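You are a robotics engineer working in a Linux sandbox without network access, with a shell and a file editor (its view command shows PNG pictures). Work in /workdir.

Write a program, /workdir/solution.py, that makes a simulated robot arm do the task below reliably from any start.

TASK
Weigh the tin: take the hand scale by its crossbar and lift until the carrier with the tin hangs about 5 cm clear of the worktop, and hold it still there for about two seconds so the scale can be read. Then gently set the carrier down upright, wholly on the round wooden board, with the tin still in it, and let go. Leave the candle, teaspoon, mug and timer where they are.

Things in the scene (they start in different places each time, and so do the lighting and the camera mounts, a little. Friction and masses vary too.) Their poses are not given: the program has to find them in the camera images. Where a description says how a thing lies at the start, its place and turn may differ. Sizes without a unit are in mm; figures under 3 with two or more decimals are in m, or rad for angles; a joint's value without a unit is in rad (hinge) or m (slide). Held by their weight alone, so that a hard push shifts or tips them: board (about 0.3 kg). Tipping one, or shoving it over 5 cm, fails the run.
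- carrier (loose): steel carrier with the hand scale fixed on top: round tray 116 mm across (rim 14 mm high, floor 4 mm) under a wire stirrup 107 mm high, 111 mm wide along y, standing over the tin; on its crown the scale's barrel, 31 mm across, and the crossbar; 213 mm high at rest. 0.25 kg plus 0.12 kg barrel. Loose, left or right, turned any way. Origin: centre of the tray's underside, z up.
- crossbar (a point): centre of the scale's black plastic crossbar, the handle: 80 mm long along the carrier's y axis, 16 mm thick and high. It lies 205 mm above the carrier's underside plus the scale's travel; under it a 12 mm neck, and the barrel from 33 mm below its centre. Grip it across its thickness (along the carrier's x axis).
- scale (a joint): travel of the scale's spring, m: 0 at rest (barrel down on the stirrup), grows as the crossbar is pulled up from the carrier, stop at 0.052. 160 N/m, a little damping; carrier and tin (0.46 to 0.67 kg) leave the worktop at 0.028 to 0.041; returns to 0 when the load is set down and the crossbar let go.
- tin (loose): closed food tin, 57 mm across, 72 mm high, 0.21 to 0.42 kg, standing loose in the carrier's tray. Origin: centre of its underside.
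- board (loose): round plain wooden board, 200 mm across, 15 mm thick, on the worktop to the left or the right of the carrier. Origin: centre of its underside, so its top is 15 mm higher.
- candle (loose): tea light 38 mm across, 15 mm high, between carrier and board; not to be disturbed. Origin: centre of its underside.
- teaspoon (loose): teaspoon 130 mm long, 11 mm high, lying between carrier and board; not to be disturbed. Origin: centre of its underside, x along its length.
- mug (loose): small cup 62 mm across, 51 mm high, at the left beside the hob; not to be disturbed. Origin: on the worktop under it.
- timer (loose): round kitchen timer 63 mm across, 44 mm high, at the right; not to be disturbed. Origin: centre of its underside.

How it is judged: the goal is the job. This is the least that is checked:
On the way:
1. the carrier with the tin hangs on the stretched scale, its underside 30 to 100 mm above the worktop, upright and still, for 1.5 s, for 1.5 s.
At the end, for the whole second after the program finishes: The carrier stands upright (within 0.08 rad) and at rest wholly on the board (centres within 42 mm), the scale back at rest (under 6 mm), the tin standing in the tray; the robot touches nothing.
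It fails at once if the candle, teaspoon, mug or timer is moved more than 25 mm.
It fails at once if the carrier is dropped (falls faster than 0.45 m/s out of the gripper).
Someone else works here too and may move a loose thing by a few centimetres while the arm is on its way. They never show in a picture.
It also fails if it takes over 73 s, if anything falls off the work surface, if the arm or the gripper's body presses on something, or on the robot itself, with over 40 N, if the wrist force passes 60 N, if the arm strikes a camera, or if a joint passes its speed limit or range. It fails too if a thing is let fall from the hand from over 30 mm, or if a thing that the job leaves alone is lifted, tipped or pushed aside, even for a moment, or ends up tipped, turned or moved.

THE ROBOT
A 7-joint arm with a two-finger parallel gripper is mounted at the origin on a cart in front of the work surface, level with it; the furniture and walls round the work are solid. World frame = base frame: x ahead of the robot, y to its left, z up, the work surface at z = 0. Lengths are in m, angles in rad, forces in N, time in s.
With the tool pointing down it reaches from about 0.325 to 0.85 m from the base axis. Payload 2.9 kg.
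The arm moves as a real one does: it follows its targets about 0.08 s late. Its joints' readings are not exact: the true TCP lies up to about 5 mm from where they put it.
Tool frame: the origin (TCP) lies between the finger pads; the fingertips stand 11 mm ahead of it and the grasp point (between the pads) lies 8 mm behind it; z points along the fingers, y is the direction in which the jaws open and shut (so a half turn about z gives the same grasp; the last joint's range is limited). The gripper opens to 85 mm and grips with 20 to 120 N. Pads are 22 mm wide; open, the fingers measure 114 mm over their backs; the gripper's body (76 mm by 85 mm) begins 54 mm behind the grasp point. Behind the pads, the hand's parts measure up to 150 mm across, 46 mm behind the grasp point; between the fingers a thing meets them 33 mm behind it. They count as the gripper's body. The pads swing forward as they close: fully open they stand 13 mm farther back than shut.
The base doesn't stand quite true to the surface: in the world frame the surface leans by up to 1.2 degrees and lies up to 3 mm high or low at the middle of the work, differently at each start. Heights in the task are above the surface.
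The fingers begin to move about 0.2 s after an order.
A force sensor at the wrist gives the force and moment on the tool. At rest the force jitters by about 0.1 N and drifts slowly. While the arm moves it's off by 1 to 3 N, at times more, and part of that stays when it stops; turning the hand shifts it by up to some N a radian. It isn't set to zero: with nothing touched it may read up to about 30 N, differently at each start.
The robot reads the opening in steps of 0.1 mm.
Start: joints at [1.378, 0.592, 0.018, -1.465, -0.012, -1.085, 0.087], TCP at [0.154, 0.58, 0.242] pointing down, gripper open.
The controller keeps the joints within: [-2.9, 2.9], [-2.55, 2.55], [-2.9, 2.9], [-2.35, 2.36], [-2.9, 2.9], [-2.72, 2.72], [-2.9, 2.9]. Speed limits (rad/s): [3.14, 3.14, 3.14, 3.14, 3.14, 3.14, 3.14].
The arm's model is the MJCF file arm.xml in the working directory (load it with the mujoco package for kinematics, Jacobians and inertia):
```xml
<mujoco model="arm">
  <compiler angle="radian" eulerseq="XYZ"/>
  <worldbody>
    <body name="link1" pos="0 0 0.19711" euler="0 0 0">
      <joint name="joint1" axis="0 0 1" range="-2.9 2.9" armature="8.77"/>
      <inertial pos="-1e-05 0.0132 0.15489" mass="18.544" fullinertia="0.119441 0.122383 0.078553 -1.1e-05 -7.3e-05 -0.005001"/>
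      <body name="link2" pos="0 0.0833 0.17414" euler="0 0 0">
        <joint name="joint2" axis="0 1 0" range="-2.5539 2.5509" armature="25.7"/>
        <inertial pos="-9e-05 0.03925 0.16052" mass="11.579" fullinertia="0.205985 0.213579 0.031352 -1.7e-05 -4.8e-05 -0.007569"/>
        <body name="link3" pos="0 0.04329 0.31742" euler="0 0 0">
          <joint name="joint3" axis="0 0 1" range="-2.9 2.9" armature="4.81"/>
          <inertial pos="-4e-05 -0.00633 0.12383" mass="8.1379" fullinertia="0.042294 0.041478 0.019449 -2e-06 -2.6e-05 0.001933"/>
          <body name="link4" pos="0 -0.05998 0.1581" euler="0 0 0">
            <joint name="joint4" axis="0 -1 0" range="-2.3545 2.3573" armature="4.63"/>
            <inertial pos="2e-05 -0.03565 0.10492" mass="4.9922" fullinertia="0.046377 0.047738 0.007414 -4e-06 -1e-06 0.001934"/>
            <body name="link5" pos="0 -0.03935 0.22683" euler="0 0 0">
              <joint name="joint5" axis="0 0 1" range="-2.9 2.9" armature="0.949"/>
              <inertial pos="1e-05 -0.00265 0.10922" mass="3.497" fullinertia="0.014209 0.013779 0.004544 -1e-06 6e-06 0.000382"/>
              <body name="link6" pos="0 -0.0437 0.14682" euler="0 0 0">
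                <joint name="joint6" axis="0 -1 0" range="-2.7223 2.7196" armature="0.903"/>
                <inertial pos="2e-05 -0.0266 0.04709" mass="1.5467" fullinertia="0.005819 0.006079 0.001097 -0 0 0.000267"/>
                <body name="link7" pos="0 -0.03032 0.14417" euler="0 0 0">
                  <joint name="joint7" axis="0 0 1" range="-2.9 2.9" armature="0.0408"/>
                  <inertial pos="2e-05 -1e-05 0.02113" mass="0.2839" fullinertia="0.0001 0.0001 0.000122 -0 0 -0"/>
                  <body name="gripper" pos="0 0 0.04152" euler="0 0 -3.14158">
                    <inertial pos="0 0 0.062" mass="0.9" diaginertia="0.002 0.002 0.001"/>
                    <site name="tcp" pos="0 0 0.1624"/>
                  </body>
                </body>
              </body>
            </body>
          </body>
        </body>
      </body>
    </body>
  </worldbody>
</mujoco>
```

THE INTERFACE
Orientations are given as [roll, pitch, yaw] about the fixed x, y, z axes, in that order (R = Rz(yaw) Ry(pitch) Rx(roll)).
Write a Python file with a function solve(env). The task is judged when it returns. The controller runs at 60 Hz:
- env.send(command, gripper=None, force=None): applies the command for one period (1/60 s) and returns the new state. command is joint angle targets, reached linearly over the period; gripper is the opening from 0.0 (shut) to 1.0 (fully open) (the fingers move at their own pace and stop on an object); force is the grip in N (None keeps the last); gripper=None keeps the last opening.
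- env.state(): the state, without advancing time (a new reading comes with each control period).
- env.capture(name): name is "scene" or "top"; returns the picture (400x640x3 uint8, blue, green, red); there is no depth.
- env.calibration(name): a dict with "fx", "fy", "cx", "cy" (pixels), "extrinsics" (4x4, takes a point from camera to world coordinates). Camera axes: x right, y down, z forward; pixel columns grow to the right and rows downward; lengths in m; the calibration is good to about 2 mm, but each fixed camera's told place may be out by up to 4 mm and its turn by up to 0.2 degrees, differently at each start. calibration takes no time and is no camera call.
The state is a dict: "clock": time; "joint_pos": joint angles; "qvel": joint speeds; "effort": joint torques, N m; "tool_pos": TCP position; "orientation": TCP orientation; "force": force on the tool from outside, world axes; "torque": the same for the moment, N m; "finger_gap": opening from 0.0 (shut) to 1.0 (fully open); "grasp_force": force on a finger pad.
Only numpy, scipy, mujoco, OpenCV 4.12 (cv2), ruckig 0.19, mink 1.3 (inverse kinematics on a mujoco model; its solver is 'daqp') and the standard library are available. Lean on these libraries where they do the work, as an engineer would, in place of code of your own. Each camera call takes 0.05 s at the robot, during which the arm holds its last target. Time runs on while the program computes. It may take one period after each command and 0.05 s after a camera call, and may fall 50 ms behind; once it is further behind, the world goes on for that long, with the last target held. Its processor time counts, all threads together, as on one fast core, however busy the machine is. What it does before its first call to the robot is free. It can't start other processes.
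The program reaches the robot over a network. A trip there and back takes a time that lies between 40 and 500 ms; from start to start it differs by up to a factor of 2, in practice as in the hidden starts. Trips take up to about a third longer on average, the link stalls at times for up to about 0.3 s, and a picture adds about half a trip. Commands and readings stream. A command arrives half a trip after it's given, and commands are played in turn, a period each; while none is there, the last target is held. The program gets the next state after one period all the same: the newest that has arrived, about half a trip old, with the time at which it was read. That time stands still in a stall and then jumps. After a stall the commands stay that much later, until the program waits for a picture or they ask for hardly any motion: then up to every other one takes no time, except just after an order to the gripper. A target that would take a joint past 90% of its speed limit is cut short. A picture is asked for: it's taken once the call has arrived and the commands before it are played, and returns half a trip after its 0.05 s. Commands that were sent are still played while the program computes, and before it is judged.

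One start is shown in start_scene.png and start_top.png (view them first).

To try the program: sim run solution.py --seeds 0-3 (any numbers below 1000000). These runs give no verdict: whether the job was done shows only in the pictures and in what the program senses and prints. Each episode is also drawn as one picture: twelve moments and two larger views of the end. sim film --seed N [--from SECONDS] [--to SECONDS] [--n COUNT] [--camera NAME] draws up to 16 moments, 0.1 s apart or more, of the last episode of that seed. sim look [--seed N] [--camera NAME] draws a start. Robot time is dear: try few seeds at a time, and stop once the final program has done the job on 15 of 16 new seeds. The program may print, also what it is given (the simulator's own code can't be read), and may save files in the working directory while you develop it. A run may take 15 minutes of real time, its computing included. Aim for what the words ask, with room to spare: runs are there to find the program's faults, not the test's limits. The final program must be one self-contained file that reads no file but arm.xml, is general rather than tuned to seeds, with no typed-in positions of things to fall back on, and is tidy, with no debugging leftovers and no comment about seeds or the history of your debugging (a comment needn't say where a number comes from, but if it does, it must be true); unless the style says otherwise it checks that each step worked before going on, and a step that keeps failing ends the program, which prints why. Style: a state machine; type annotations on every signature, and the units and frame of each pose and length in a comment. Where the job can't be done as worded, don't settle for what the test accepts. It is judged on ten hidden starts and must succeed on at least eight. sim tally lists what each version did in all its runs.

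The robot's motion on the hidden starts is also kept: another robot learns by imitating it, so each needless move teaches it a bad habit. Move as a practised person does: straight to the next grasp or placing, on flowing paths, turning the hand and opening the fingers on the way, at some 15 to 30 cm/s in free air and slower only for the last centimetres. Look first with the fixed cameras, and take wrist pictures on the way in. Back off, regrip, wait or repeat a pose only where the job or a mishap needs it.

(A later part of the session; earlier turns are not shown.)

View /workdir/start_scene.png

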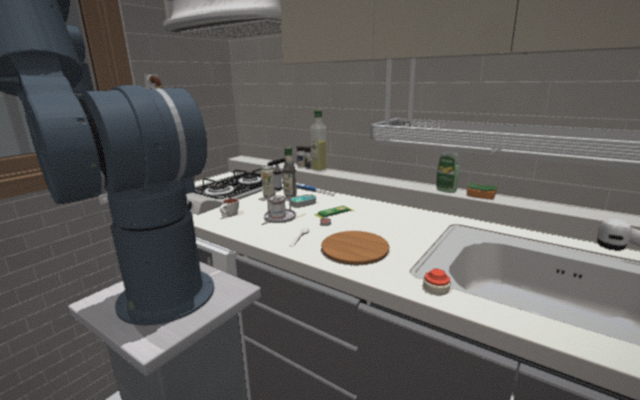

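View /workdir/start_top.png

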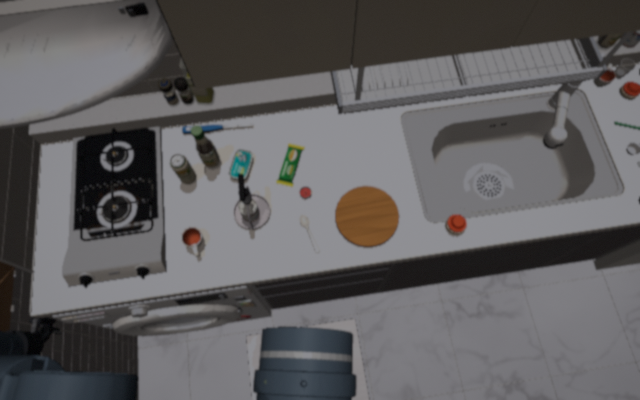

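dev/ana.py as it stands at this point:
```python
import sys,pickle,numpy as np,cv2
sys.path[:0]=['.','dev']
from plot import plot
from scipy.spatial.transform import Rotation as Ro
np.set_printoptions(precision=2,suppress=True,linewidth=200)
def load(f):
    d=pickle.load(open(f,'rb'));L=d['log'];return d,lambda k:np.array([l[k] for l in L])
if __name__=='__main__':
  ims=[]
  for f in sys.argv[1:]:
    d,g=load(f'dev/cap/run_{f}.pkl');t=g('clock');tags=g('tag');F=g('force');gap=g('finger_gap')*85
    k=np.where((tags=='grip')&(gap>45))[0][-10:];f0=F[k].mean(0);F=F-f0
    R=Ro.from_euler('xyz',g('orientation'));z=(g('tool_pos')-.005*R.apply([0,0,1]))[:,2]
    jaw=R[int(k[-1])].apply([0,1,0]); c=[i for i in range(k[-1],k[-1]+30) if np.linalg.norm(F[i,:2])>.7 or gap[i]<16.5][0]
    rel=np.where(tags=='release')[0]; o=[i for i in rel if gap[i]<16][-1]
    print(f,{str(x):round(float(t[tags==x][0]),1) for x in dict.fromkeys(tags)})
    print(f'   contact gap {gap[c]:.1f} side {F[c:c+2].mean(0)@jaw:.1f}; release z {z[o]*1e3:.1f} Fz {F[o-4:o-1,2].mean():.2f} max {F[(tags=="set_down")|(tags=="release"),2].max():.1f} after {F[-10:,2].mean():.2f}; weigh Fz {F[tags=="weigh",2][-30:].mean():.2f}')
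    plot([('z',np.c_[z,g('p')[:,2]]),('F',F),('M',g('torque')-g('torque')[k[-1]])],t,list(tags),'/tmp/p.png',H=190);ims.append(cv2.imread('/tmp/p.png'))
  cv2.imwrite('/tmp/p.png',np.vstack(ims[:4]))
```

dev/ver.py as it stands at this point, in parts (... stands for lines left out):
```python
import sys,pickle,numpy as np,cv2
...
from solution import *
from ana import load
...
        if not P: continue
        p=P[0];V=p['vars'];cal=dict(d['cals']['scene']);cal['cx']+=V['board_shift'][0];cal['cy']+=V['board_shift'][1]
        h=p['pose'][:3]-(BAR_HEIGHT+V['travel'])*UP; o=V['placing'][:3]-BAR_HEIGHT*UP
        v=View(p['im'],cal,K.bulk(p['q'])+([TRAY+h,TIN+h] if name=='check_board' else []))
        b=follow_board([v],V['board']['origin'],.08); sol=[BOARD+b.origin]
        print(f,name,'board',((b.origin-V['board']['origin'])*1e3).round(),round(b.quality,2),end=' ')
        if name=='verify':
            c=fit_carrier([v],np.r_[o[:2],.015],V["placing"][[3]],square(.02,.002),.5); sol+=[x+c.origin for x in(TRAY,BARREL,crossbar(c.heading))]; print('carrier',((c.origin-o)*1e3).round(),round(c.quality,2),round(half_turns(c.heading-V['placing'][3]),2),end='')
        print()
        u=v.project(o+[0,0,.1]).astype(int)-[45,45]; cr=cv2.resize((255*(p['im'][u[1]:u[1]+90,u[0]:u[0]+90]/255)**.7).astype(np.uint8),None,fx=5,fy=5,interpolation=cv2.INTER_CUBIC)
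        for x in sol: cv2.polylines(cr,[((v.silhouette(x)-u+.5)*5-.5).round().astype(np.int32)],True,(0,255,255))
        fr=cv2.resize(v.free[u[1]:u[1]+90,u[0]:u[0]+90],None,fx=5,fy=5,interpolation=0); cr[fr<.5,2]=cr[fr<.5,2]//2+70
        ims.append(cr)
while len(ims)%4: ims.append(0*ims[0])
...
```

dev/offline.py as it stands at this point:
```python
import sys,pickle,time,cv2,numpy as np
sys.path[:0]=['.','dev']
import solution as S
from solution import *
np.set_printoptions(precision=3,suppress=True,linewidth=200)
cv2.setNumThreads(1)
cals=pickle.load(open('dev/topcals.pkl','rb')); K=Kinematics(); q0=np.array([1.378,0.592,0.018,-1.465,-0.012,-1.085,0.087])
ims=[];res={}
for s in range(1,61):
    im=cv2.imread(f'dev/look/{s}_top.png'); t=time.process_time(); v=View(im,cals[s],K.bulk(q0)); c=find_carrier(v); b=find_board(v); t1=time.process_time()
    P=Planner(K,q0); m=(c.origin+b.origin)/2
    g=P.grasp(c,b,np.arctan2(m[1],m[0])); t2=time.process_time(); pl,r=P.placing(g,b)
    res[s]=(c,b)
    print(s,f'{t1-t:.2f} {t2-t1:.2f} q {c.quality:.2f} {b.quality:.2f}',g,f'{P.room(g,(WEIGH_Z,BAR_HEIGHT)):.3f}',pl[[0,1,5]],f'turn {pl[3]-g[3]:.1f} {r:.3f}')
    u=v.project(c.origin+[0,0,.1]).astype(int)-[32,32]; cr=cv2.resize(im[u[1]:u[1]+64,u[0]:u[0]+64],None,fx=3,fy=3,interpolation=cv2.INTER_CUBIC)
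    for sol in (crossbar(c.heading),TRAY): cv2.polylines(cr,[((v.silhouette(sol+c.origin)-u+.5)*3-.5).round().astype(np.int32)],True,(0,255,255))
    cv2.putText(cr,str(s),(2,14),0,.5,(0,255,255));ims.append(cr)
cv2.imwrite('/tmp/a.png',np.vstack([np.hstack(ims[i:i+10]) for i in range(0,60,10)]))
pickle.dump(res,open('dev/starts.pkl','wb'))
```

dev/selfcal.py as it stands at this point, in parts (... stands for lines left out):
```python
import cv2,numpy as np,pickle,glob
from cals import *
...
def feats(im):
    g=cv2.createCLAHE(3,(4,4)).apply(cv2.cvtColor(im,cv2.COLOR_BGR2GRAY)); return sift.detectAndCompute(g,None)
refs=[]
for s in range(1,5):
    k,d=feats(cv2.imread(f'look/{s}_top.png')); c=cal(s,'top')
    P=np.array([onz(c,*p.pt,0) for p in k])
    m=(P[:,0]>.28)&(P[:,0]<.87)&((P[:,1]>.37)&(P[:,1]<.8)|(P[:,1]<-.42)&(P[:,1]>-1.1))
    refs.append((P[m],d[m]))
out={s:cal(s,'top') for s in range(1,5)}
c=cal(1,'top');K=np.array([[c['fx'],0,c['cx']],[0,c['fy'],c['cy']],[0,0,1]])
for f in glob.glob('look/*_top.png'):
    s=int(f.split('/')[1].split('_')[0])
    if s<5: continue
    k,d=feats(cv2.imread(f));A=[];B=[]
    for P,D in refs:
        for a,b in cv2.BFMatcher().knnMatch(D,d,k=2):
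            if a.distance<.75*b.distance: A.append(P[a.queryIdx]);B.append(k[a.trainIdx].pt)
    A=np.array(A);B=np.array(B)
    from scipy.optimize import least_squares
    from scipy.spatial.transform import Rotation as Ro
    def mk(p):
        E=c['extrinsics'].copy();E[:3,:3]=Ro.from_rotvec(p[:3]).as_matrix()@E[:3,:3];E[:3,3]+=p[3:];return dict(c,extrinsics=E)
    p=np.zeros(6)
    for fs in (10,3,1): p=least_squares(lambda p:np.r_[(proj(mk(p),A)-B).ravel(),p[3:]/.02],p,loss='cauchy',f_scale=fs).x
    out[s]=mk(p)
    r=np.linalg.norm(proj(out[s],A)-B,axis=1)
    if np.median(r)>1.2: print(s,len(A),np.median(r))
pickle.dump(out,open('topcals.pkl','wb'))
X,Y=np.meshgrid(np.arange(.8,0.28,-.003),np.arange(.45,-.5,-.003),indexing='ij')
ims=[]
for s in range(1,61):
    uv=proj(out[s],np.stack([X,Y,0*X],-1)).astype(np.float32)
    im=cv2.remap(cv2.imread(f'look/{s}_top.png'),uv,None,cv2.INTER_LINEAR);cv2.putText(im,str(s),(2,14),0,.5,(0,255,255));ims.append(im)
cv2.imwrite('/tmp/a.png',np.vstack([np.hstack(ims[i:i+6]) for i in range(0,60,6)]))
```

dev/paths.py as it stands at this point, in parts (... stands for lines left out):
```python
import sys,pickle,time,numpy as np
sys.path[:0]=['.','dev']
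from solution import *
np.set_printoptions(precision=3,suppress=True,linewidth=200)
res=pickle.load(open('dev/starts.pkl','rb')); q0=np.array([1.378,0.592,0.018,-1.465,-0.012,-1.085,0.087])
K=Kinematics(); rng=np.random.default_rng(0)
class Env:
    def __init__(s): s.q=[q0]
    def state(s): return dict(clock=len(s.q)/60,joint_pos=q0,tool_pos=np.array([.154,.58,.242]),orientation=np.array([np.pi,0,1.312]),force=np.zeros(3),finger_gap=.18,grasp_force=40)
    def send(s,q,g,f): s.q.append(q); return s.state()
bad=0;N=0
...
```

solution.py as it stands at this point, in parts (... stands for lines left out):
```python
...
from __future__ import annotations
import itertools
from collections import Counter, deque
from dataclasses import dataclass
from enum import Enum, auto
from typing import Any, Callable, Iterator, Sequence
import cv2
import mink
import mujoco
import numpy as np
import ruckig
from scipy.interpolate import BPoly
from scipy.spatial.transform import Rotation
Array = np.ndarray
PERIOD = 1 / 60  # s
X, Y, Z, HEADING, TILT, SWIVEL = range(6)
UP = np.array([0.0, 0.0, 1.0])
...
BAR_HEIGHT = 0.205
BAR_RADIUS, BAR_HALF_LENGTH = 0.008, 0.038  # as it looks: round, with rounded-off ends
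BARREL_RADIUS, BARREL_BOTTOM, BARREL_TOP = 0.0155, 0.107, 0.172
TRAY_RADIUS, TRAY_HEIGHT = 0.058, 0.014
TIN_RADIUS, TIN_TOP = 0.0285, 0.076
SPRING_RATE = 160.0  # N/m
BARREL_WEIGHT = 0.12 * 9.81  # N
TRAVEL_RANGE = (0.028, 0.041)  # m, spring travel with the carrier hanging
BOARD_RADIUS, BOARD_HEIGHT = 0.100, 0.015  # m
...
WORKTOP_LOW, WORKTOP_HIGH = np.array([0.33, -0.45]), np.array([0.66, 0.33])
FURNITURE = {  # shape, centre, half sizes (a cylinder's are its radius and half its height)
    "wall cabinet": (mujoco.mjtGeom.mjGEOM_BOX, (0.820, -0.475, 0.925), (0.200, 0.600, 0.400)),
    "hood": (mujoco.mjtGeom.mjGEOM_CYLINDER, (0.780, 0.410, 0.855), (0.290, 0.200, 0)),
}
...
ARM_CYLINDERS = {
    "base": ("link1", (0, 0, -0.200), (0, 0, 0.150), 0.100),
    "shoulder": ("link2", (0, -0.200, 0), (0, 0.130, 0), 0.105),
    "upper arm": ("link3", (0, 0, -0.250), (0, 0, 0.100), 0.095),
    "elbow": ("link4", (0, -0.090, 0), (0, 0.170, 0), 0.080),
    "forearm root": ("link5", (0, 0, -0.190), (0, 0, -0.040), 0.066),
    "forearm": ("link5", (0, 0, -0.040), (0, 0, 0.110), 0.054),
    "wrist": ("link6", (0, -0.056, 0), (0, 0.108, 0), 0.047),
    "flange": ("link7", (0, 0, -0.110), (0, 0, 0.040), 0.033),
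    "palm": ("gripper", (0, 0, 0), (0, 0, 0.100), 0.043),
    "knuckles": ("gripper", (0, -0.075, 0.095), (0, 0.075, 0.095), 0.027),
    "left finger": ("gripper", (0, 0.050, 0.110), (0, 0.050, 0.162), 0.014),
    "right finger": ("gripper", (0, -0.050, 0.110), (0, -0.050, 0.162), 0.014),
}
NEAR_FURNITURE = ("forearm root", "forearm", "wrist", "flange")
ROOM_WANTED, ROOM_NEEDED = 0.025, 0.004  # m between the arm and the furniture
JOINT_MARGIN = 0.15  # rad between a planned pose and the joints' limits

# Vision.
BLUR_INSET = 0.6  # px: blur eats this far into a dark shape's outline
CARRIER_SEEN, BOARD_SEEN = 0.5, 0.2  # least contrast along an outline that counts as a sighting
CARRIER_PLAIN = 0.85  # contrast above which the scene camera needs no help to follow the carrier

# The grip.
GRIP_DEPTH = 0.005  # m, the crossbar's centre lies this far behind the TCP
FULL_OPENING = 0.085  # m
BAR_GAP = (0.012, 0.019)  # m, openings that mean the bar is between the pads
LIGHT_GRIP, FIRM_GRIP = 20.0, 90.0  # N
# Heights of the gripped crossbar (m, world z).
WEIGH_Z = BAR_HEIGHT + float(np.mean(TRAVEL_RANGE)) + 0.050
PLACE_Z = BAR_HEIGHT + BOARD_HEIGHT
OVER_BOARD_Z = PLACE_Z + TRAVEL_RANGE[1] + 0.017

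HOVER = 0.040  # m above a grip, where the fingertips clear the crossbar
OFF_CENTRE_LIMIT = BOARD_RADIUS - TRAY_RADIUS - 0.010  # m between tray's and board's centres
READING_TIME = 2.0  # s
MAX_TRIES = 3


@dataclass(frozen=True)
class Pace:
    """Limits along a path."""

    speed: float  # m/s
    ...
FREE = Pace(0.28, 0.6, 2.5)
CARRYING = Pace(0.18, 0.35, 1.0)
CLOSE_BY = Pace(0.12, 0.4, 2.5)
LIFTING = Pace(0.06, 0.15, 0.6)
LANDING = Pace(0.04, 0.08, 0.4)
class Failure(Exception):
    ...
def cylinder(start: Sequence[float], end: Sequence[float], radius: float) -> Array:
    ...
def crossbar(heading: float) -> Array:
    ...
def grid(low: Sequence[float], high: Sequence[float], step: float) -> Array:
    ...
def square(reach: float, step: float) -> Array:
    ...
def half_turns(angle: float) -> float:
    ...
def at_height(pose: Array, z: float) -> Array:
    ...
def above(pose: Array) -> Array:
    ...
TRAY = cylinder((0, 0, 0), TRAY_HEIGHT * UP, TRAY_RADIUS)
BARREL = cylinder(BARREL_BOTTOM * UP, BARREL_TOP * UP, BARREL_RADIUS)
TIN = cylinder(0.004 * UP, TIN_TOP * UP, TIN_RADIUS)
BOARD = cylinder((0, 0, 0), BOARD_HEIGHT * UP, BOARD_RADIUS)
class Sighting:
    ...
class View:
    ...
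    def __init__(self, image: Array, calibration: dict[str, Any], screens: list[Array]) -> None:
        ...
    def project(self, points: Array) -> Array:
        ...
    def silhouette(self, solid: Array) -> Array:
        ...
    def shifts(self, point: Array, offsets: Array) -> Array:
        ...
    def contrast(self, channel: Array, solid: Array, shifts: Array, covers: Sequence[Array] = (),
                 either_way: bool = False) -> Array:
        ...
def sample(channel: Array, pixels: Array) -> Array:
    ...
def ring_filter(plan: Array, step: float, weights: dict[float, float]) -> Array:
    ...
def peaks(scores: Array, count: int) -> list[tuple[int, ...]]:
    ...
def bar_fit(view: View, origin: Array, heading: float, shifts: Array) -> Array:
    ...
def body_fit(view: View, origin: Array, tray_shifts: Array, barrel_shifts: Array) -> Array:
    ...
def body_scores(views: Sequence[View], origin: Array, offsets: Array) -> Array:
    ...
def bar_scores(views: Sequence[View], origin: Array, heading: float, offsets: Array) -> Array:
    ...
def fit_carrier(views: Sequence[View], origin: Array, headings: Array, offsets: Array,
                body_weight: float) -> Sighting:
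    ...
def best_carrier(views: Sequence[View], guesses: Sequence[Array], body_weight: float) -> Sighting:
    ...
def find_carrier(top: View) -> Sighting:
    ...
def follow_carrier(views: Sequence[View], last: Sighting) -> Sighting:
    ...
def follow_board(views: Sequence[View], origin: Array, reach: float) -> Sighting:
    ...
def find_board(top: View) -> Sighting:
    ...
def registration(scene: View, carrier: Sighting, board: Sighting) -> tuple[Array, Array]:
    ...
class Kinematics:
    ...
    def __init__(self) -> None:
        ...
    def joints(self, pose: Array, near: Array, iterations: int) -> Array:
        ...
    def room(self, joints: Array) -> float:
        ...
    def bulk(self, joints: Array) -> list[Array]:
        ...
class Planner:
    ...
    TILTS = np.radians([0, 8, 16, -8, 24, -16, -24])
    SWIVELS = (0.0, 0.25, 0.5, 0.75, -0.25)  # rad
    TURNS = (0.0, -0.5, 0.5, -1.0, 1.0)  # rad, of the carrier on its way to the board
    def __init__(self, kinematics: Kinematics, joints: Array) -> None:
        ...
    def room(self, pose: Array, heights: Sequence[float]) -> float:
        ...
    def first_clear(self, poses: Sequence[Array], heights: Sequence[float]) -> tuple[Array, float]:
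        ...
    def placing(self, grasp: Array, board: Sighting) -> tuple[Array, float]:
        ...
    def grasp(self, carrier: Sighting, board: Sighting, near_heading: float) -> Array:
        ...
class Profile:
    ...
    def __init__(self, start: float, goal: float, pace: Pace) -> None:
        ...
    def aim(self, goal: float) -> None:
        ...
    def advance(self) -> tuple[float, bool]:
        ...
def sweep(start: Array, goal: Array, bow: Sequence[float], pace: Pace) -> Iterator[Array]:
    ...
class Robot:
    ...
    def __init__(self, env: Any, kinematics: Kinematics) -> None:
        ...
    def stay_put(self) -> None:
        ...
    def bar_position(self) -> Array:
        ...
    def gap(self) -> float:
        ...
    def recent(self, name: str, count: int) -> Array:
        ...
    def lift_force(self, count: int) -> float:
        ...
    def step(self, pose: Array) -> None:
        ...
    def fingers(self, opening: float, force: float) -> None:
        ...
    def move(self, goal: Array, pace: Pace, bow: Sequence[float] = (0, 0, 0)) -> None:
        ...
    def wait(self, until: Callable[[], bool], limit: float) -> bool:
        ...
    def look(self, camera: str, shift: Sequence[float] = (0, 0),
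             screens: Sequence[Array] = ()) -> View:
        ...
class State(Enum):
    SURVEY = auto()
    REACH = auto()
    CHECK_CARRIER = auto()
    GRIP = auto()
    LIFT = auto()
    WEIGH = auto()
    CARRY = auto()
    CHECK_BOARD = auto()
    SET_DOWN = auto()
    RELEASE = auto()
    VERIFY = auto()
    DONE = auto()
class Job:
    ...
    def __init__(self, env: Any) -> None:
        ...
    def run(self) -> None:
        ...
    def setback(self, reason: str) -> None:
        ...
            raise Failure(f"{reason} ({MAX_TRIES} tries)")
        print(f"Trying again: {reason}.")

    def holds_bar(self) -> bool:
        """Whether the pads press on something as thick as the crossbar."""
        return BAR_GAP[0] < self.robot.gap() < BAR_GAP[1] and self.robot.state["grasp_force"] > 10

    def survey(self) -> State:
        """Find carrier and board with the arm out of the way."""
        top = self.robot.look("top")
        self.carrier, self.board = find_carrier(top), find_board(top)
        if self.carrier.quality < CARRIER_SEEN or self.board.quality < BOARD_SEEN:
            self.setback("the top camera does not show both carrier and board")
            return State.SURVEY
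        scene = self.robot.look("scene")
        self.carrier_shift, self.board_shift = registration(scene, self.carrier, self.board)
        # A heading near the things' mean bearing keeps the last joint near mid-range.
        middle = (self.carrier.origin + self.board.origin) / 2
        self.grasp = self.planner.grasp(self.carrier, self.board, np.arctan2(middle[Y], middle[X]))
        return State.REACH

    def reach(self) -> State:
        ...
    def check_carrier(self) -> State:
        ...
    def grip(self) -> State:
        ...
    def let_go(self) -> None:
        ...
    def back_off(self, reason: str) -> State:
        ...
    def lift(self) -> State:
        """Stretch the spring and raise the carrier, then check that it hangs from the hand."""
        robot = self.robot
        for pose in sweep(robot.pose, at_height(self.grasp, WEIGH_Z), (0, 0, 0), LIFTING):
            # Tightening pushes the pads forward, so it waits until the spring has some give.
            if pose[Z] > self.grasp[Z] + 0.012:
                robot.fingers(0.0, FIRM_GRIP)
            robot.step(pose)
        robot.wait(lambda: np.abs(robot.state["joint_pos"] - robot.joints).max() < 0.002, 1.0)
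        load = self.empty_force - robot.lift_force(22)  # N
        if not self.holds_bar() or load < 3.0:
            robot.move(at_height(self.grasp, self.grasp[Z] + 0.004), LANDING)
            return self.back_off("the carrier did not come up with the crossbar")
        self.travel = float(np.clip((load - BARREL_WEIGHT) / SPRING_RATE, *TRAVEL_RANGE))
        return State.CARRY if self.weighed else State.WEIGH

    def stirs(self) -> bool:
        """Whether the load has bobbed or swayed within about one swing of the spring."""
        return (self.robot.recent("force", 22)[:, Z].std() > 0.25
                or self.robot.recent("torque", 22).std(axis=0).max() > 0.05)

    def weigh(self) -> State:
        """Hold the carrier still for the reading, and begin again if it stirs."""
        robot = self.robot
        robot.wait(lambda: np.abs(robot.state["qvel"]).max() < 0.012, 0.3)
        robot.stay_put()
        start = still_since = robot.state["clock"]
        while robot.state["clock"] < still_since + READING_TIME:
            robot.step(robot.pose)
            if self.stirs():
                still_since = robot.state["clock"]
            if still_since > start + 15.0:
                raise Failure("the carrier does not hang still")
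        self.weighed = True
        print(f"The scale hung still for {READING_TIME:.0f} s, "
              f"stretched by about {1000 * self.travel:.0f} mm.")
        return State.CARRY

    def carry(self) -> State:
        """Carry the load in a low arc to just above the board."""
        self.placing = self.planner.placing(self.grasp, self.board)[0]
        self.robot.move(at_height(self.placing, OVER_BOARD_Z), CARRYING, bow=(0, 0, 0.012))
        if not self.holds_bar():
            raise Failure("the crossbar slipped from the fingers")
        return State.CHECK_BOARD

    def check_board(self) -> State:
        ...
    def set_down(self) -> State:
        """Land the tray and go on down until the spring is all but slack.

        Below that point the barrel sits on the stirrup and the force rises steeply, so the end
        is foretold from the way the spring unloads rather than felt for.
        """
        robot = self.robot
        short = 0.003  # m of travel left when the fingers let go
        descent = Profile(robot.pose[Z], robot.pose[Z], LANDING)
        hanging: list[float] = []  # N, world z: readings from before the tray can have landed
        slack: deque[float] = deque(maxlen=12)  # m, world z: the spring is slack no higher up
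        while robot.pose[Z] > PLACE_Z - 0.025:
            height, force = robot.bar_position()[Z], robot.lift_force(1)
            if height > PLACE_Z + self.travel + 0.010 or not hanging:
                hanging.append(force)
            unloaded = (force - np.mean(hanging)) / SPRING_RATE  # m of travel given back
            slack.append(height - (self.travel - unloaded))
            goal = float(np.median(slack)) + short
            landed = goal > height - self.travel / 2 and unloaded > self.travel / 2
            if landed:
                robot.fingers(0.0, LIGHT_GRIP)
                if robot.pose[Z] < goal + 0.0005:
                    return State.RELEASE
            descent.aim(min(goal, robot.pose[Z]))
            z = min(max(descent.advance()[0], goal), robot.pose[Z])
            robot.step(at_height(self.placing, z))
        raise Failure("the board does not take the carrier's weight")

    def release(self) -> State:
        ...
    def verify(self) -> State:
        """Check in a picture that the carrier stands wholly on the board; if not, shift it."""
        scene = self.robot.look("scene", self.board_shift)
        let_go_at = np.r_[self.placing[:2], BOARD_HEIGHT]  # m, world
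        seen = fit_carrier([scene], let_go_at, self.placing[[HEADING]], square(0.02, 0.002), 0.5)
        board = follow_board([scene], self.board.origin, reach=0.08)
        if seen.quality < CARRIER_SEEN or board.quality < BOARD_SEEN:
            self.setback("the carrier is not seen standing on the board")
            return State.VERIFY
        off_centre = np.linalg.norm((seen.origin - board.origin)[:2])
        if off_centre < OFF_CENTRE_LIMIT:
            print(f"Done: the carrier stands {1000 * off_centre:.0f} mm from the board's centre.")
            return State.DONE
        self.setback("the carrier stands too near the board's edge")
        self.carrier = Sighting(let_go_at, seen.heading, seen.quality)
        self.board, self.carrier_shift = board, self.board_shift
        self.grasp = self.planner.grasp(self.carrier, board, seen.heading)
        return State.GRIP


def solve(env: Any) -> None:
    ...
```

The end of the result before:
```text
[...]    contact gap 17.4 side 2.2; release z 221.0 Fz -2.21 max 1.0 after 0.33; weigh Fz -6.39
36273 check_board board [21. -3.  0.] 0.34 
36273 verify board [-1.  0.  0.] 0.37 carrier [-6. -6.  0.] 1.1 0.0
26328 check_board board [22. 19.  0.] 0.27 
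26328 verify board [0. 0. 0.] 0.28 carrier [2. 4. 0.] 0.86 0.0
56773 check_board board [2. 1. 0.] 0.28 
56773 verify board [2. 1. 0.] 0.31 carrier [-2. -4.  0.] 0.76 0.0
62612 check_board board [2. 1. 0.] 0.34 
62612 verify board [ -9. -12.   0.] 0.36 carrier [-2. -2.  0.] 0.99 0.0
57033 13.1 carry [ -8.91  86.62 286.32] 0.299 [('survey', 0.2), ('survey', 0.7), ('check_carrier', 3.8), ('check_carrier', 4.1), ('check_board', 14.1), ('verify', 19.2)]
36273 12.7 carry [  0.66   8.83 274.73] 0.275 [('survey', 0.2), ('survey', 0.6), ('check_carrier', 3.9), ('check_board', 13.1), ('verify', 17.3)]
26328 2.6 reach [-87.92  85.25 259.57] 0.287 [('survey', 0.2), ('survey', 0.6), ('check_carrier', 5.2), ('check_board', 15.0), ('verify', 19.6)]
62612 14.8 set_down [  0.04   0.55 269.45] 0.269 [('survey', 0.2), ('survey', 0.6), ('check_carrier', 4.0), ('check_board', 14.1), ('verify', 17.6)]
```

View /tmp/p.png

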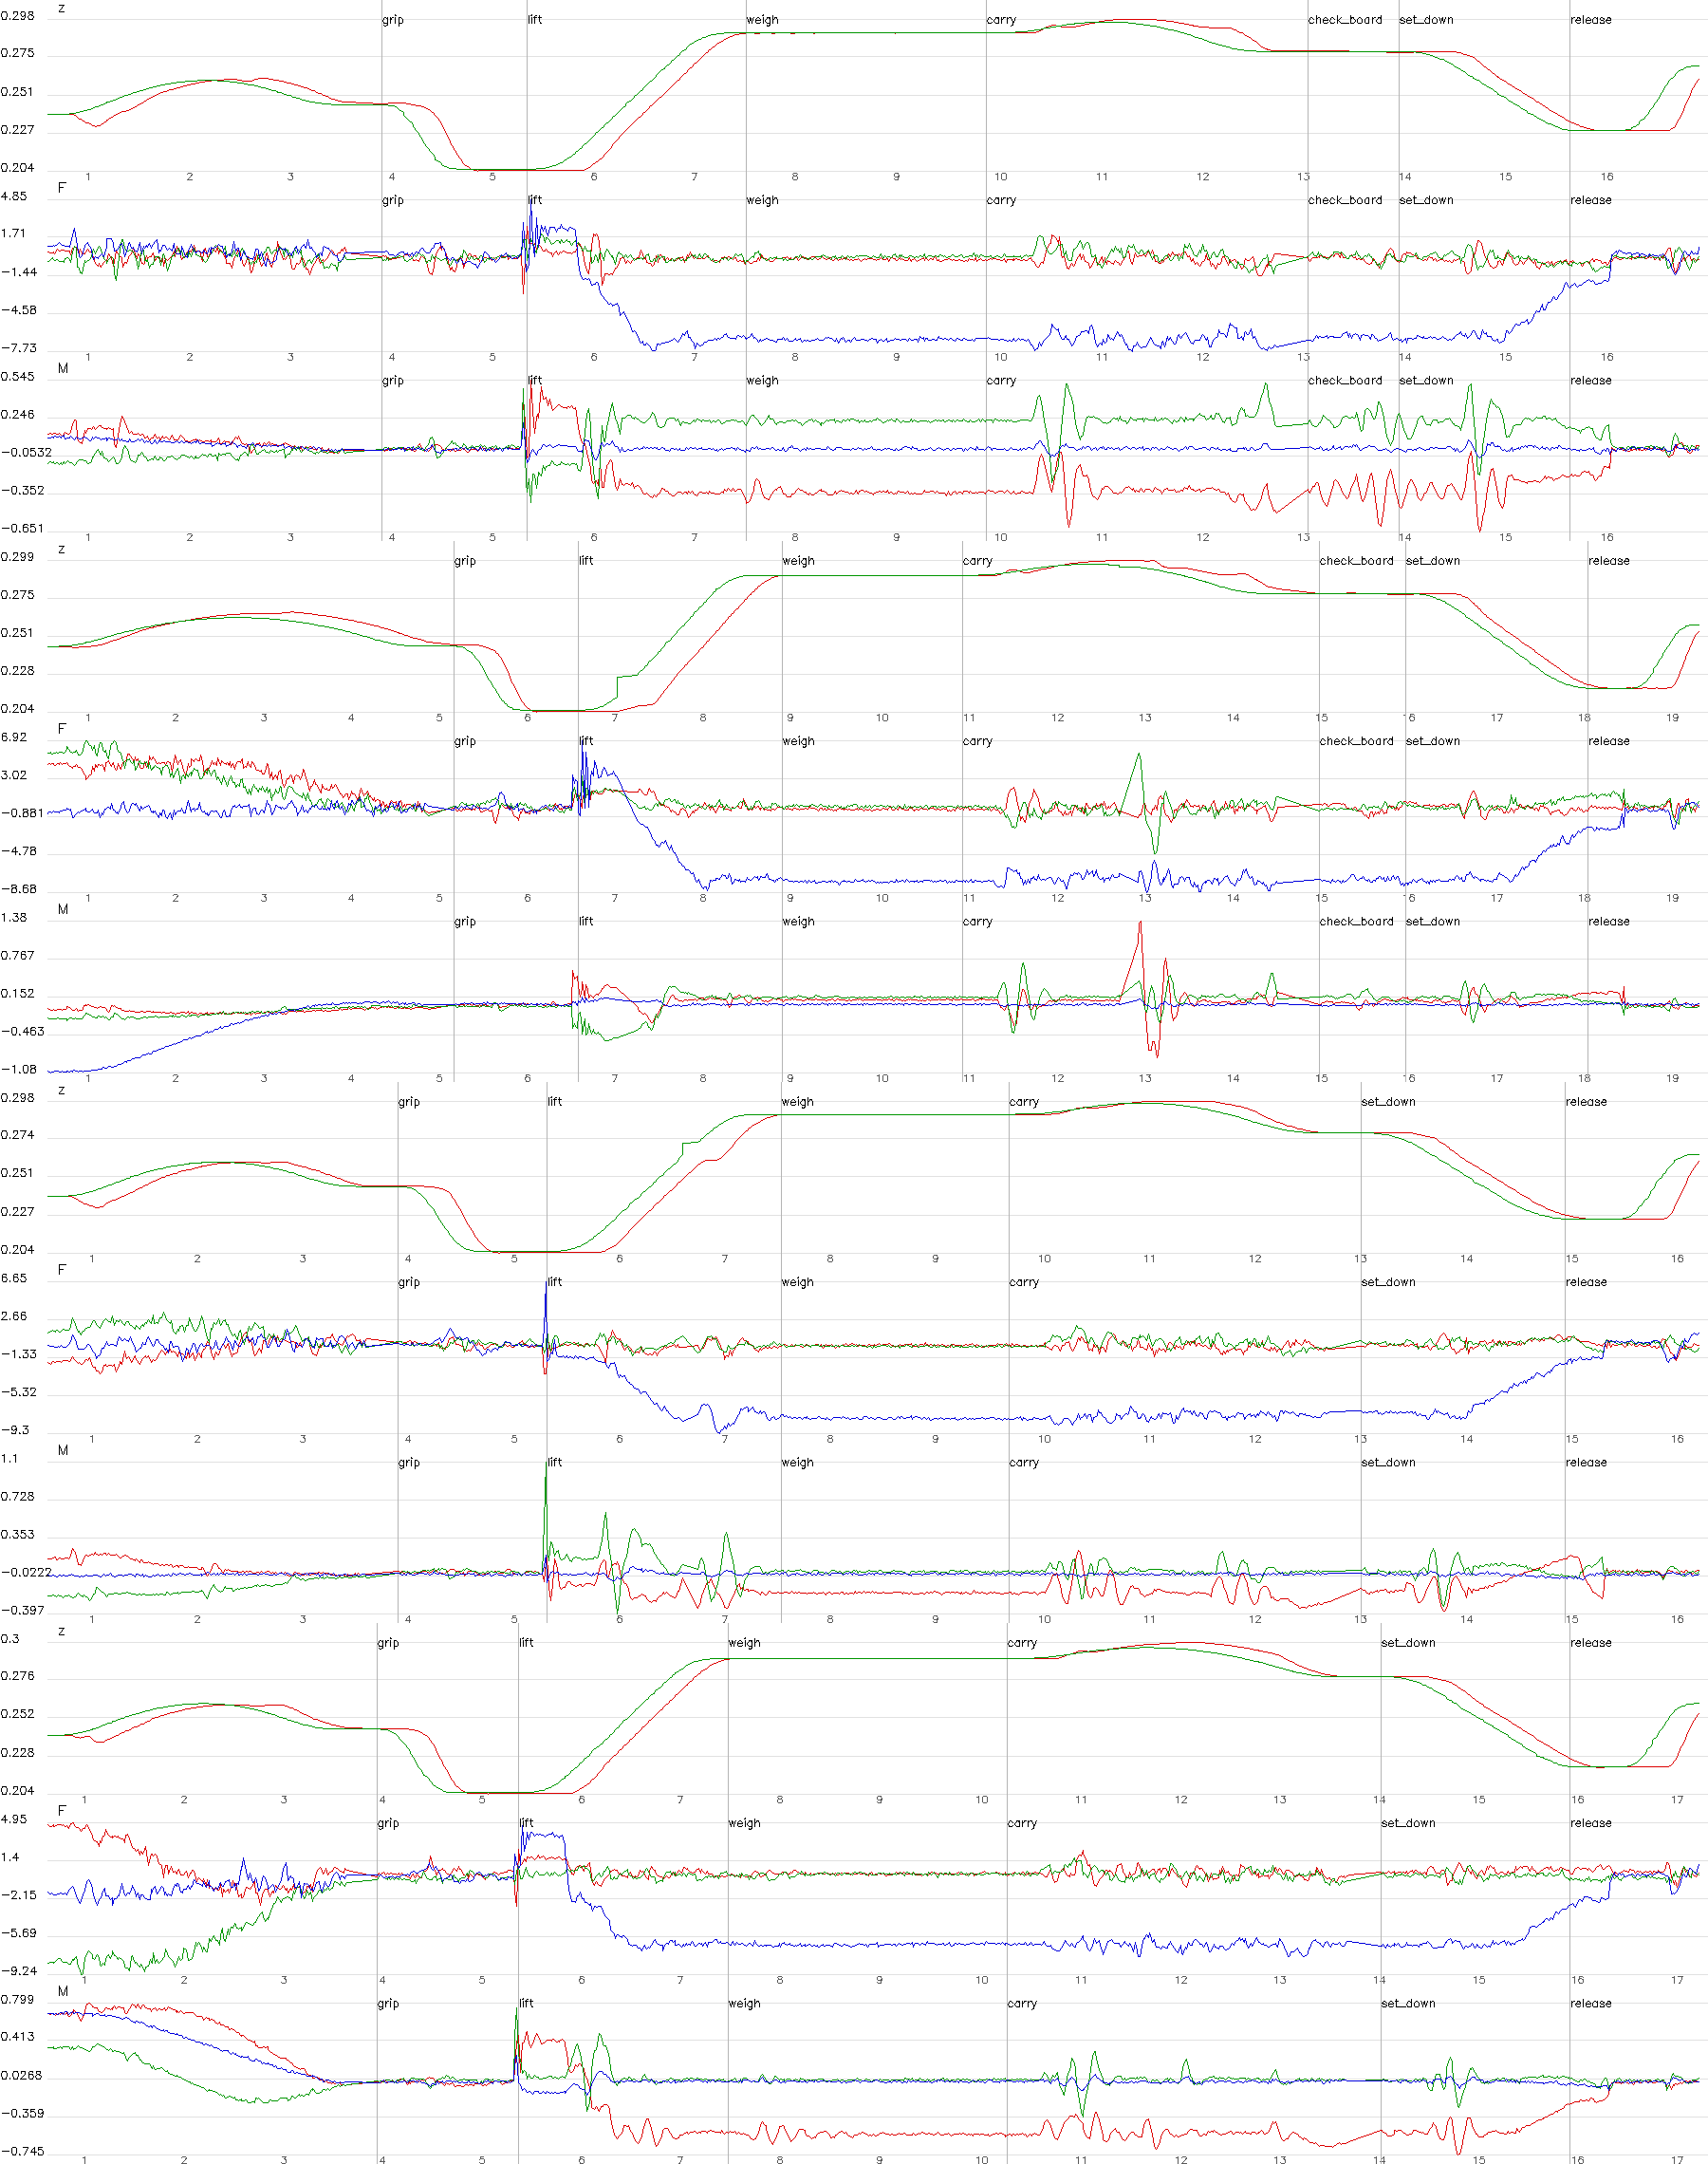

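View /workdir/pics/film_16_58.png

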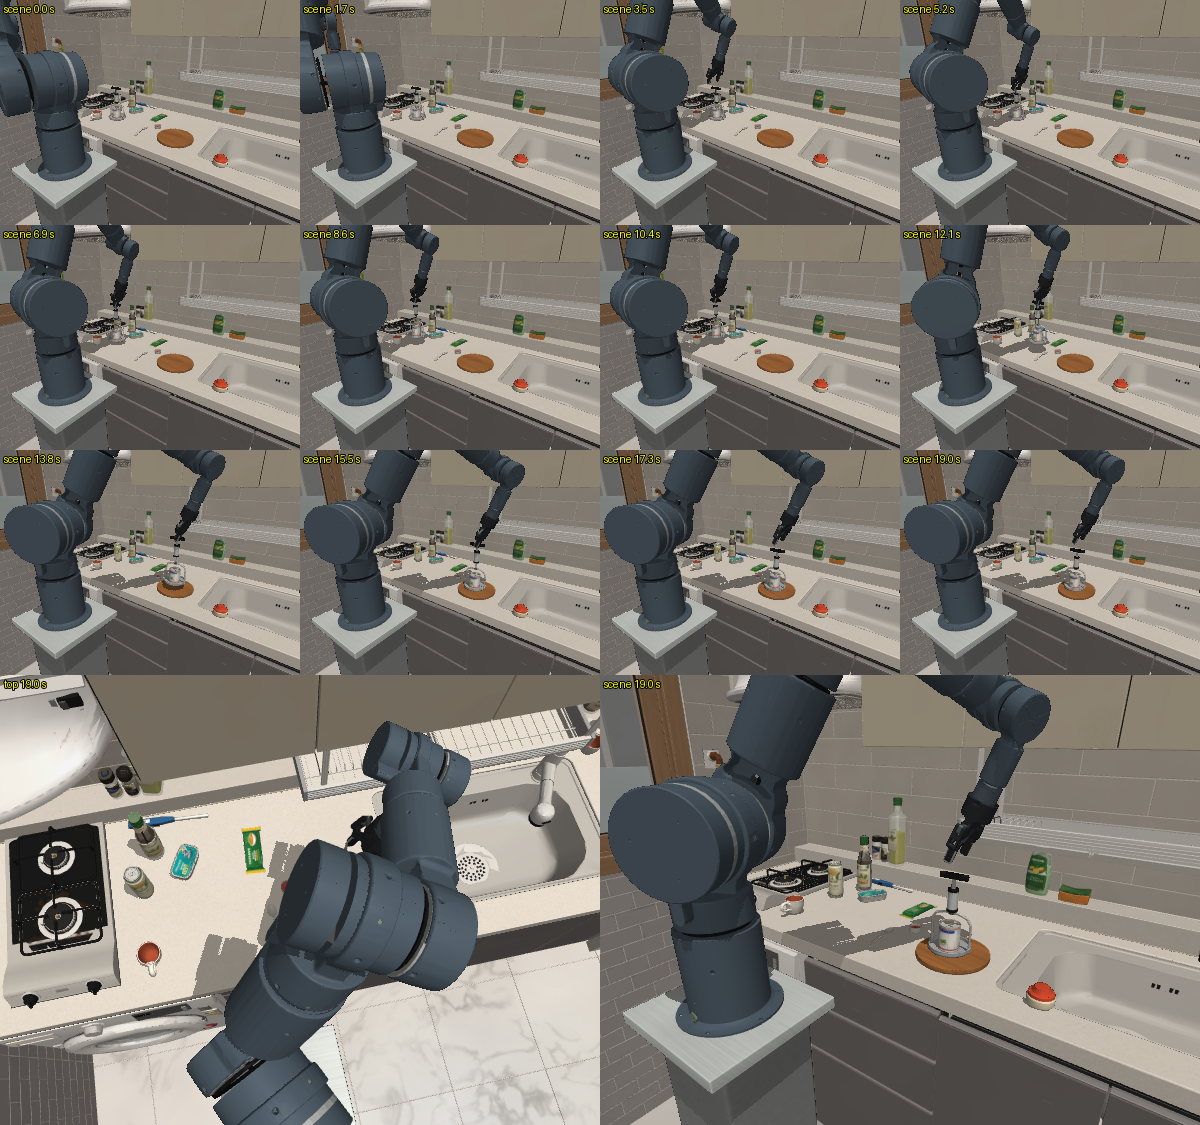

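```bash
cd /workdir; cat > dev/res.py <<'E'
import sys,glob,os; sys.path[:0]=['.','dev']
from ana import *
fs=[f'dev/cap/run_{f}.pkl' for f in sys.argv[1:]] or sorted(glob.glob('dev/cap/run_*'),key=os.path.getmtime)
for f in fs:
    d,g=load(f);t=g('clock');tags=g('tag');F=g('force')[:,2];gap=g('finger_gap')*85
    R=Ro.from_euler('xyz',g('orientation'));z=(g('tool_pos')-.005*R.apply([0,0,1]))[:,2]*1e3
    r0=np.where(tags=='release')[0][0]; o=r0+np.where(gap[r0:]>16.5)[0][0]
    pre=F[o-8:o-2].mean();post=F[o+3:o+12].mean()
    sd=np.where(tags=='set_down')[0];sd=sd[sd<r0];hang=F[sd[:25]].mean()
    tr=[p for p in d['pics'] if p['name']=='check_board'][0]['vars']['travel']*1e3
    true=((post-hang)-1.177)/.16
    k=sd[(F[sd]-hang>1)&(F[sd]-hang<3.5)];p=np.polyfit(z[k],F[k],1);touch=np.mean(z[k]+(F[k]-hang)/.16)
    w=np.where(tags=='weigh')[0]; l=np.where(tags=='lift')[0];l=l[l<w[0]];hw=F[w[-30:]].mean();k=l[(F[l]-hw>1)&(F[l]-hw<3.2)&(z[l]>208)];off=np.mean(z[k]+(F[k]-hw)/.16)
    v=np.abs(np.diff(z[sd]))/np.maximum(np.diff(t[sd]),1e-3)
    print(f[12:-4],f'resid {(post-pre-1.177)/.16:5.1f} mm | travel used {tr:.1f} at board {true:.1f} by liftoff {off-205:.1f} | slope {p[0]*1e3:.0f} touch {touch:.1f} rel z {z[o]:.1f} | clearance {z[w[-1]]-off:.0f} hold {t[w[-1]]-t[w[0]]:.1f}s')
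E
python dev/res.py
```

```text
40433 resid -33.8 mm | travel used 41.0 at board 39.9 by liftoff 39.4 | slope -171 touch 263.8 rel z 221.1 | clearance 45 hold 2.2s
57033 resid -20.8 mm | travel used 38.9 at board 38.4 by liftoff 55.1 | slope -110 touch 256.7 rel z 217.8 | clearance 29 hold 2.3s
67860 resid   0.1 mm | travel used 29.1 at board 28.1 by liftoff 26.3 | slope -146 touch 258.0 rel z 226.6 | clearance 58 hold 2.2s
66883 resid   1.4 mm | travel used 29.2 at board 29.3 by liftoff 23.0 | slope -157 touch 239.3 rel z 213.4 | clearance 61 hold 2.1s
54113 resid   1.9 mm | travel used 33.7 at board 34.5 by liftoff 31.3 | slope -219 touch 246.9 rel z 215.2 | clearance 53 hold 2.6s
66985 resid -115.0 mm | travel used 33.1 at board 29.9 by liftoff 31.3 | slope -181 touch 254.8 rel z 219.5 | clearance 53 hold 2.1s
33177 resid -126.7 mm | travel used 32.1 at board 34.4 by liftoff 33.4 | slope -77 touch 256.6 rel z 217.7 | clearance 51 hold 2.3s
36273 resid   7.4 mm | travel used 34.3 at board 36.8 by liftoff 33.8 | slope -151 touch 260.3 rel z 228.9 | clearance 51 hold 2.4s
26328 resid   4.5 mm | travel used 38.4 at board 38.2 by liftoff 36.8 | slope -180 touch 255.9 rel z 218.7 | clearance 48 hold 2.0s
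56773 resid   2.9 mm | travel used 37.4 at board 38.9 by liftoff 53.4 | slope -137 touch 260.0 rel z 224.9 | clearance 31 hold 2.1s
62612 resid   7.2 mm | travel used 31.6 at board 33.5 by liftoff 31.7 | slope -146 touch 249.8 rel z 221.0 | clearance 53 hold 2.8s
```

```bash
cd /workdir; python - <<'E'
exec(open('dev/ed.py').read())
rep('CARRIER_SEEN, BOARD_SEEN = 0.5, 0.2 ','CARRIER_SEEN, BOARD_SEEN = 0.45, 0.14 ')
rep('''        for pose in sweep(robot.pose, at_height(self.grasp, WEIGH_Z), (0, 0, 0), LIFTING):
''','''        raised = at_height(self.grasp, OVER_BOARD_Z if self.weighed else WEIGH_Z)
        for pose in sweep(robot.pose, raised, (0, 0, 0), LIFTING):
''')
rep('''        load = self.empty_force - robot.lift_force(22)  # N
        if not self.holds_bar() or load < 3.0:
''','''        if not self.holds_bar() or self.load() < 3.0:
''')
rep('''        self.travel = float(np.clip((load - BARREL_WEIGHT) / SPRING_RATE, *TRAVEL_RANGE))
        return State.CARRY if''','''        return State.CARRY if''')
rep('''        self.weighed = True
''','''        self.weighed = True
        self.travel = float(np.clip((self.load() - BARREL_WEIGHT) / SPRING_RATE, *TRAVEL_RANGE))
''')
between('    def stirs(','    def weigh(','')
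rep('''    def survey(''','''    def load(self) -> float:
        """The weight (N) on the hand, over about one swing of the spring."""
        return self.empty_force - self.robot.lift_force(SWING_READINGS)

    def stirs(self) -> bool:
        """Whether the load has bobbed (N) or swayed (N m) within about one swing of the spring."""
        return (self.robot.recent("force", SWING_READINGS)[:, Z].std() > 0.25
                or self.robot.recent("torque", SWING_READINGS).std(axis=0).max() > 0.05)

    def survey(''')
rep('''READING_TIME = 2.0  # s
''','''READING_TIME = 2.0  # s
SWING_READINGS = 22  # about as many periods as one swing of the loaded spring lasts
''')
rep('short = 0.003 ','short = 0.002 ')
rep('''        self.robot.move(at_height(self.placing, OVER_BOARD_Z), CARRYING, bow=(0, 0, 0.012))
''','''        rise = 0.035 * np.linalg.norm(self.placing[:2] - self.grasp[:2])  # m
        self.robot.move(at_height(self.placing, OVER_BOARD_Z), CARRYING, bow=(0, 0, rise))
''')
rep('square(0.02, 0.002), 0.5)','square(0.03, 0.002), 0.5)')
rep('''        self.carrier = Sighting(let_go_at, seen.heading, seen.quality)
''','''        # Across the bar the jaws have centred the carrier; along it only the picture can tell.
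        along = np.array([np.cos(seen.heading), np.sin(seen.heading), 0.0])
        origin = let_go_at + along * (along @ (seen.origin - let_go_at))  # m, world
        self.carrier = Sighting(origin, seen.heading, seen.quality)
''')
save()
E
sed -i 's/square(.02,.002)/square(.03,.002)/' dev/ver.py; python dev/ver.py 66883 66985 54113 33177 40433 67860 57033 36273 26328 56773 62612| grep verify
cat > dev/inject.py <<'E'

_survey,_check_board=Job.survey,Job.check_board
def survey(self):
    r=_survey(self); c=self.carrier; print('true',c)
    self.carrier=Sighting(c.origin+[-.022,.02,0],c.heading+.2,1); self.grasp=self.planner.grasp(self.carrier,self.board,self.grasp[HEADING]); return r
def check_board(self):
    r=_check_board(self)
    if not self.setbacks:
        self.placing=self.placing+[-.025,.033,0,0,0,0]; self.robot.move(at_height(self.placing,OVER_BOARD_Z),CARRYING)
    return r
Job.survey,Job.check_board=survey,check_board
E
cat solution.py dev/inject.py dev/wrap.py > dev/injected.py; sim run dev/injected.py --seeds 19-20
```

```bash
cd /workdir; for s in $(seq 61 100); do p=$(sim look --seed $s --camera top | awk '{print $2}'); mv $p dev/look/${s}_top.png; done; cd dev; python selfcal.py >/dev/null; cd ..; cat > dev/rank.py <<'E'
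import sys,pickle,cv2,numpy as np
sys.path[:0]=['.','dev']
import solution as S
from solution import *
cals=pickle.load(open('dev/topcals.pkl','rb')); K=Kinematics(); q0=np.array([1.378,0.592,0.018,-1.465,-0.012,-1.085,0.087])
bc=S.best_carrier; rec=[]
def spy(v,g,body_weight):
    q=[fit_carrier(v,x,np.radians(np.arange(0,180,10)),square(.009,.003),1.).quality for x in g]; r=bc(v,g,body_weight)
    far=[a for a,x in zip(q,g) if np.linalg.norm(x-r.origin)>.03]; rec.append((int(np.argmax(q)),max(q),max(far),r.quality)); return r
S.best_carrier=spy; ims=[]; res={}
for s in range(1,101):
    im=cv2.imread(f'dev/look/{s}_top.png'); v=View(im,cals[s],K.bulk(q0)); c=find_carrier(v); b=find_board(v); res[s]=(c,b)
    if rec[-1][0] or rec[-1][1]-rec[-1][2]<.3 or b.quality<.42: print(s,np.round(rec[-1],2),round(b.quality,2))
    if s>60:
        u=v.project(c.origin+[0,0,.1]).astype(int)-[32,32]; cr=cv2.resize(im[u[1]:u[1]+64,u[0]:u[0]+64],None,fx=3,fy=3,interpolation=cv2.INTER_CUBIC)
        for sol in (crossbar(c.heading),TRAY): cv2.polylines(cr,[((v.silhouette(sol+c.origin)-u+.5)*3-.5).round().astype(np.int32)],True,(0,255,255))
        cv2.putText(cr,str(s),(2,14),0,.5,(0,255,255));ims.append(cr)
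print(np.min(rec,0),np.max(rec,0)); O=np.array([[*c.origin[:2],*b.origin[:2]] for c,b in res.values()]);print(O.min(0),O.max(0))
cv2.imwrite('/tmp/a.png',np.vstack([np.hstack(ims[i:i+10]) for i in range(0,40,10)])); pickle.dump(res,open('dev/starts.pkl','wb'))
E
python dev/rank.py; python dev/paths.py 1
```

View /tmp/a.png

```text
66883 verify board [2. 1. 0.] 0.38 carrier [-10.  -6.   0.] 1.0 0.0
66985 verify board [3. 3. 0.] 0.33 carrier [6. 0. 0.] 0.88 0.0
54113 verify board [2. 1. 0.] 0.3 carrier [ 0. -4.  0.] 0.89 0.0
33177 verify board [2. 2. 0.] 0.29 carrier [0. 2. 0.] 0.89 0.0
40433 verify board [-3. -2.  0.] 0.34 carrier [-12.  -6.   0.] 1.06 0.0
67860 verify board [1. 0. 0.] 0.36 carrier [8. 2. 0.] 0.99 0.0
57033 verify board [-2. -1.  0.] 0.34 carrier [ -4. -10.   0.] 1.03 0.0
36273 verify board [-1.  0.  0.] 0.37 carrier [-6. -6.  0.] 1.1 0.0
26328 verify board [0. 0. 0.] 0.28 carrier [2. 4. 0.] 0.86 0.0
56773 verify board [2. 1. 0.] 0.31 carrier [-2. -4.  0.] 0.76 0.0
62612 verify board [ -9. -12.   0.] 0.36 carrier [-2. -2.  0.] 0.99 0.0
seed 19: ran (26.12 s, 0.07 s of it while the program computed)
  peaks (forces smoothed over 0.04 s; joint_speed as a share of its limit): {'wrist_N': 7.74, 'joint_speed': 0.2}
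  printed:
    true Sighting(origin=array([0.49 , 0.127, 0.   ]), heading=0.5759586531581287, quality=0.6859971352090785)
    The carrier is 30 mm from where it was, turned -0.10 rad.
    The scale hung still for 2 s, stretched by about 37 mm.
    Trying again: the carrier stands too near the board's edge.
    Done: the carrier stands 3 mm from the board's centre.
    dev/cap/run_67319.pkl [ 0.414 -0.208  0.22   0.672  0.     0.   ]
seed 20: ran (28.27 s, 0.07 s of it while the program computed)
  peaks (forces smoothed over 0.04 s; joint_speed as a share of its limit): {'wrist_N': 6.67, 'joint_speed': 0.2}; upsets: ['board was moved 26 mm at 12.6 s']
  printed:
    true Sighting(origin=array([0.479, 0.16 , 0.   ]), heading=0.2007128639793479, quality=0.9234539425773294)
    The carrier is 29 mm from where it was, turned -0.25 rad.
    The scale hung still for 2 s, stretched by about 31 mm.
    The board is 26 mm from where it was.
    Trying again: the carrier stands too near the board's edge.
    Done: the carrier stands 6 mm from the board's centre.
    dev/cap/run_18914.pkl [ 0.384 -0.236  0.22   0.148  0.     0.   ]
seed 19 drawn, picture: /workdir/pics/film_18_19.png
seed 20 drawn, picture: /workdir/pics/film_18_20.png
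2 run
```

```text
6 [0.   0.81 0.51 0.63] 0.47
19 [1.   0.95 0.38 0.69] 0.51
24 [0.   0.78 0.49 0.67] 0.52
70 [0.   0.71 0.37 0.56] 0.4
71 [0.   0.5  0.43 0.4 ] 0.42
79 [0.   0.61 0.31 0.44] 0.38
86 [0.   0.79 0.36 0.61] 0.4
90 [0.   0.81 0.4  0.61] 0.37
[0.         0.49984233 0.20242169 0.39946571] [1.         1.30614427 0.65470477 0.97454503]
[ 0.378 -0.353  0.415 -0.34 ] [0.572 0.242 0.55  0.237]
33 [ 0.529  0.173  0.205 -1.37  -0.14   0.75 ] [ 0.506 -0.216 -1.37   0.75 ] [0.028 0.015 0.015] v 0.89 lim 0.39 j4 T 3.0 3.0
0 100
```

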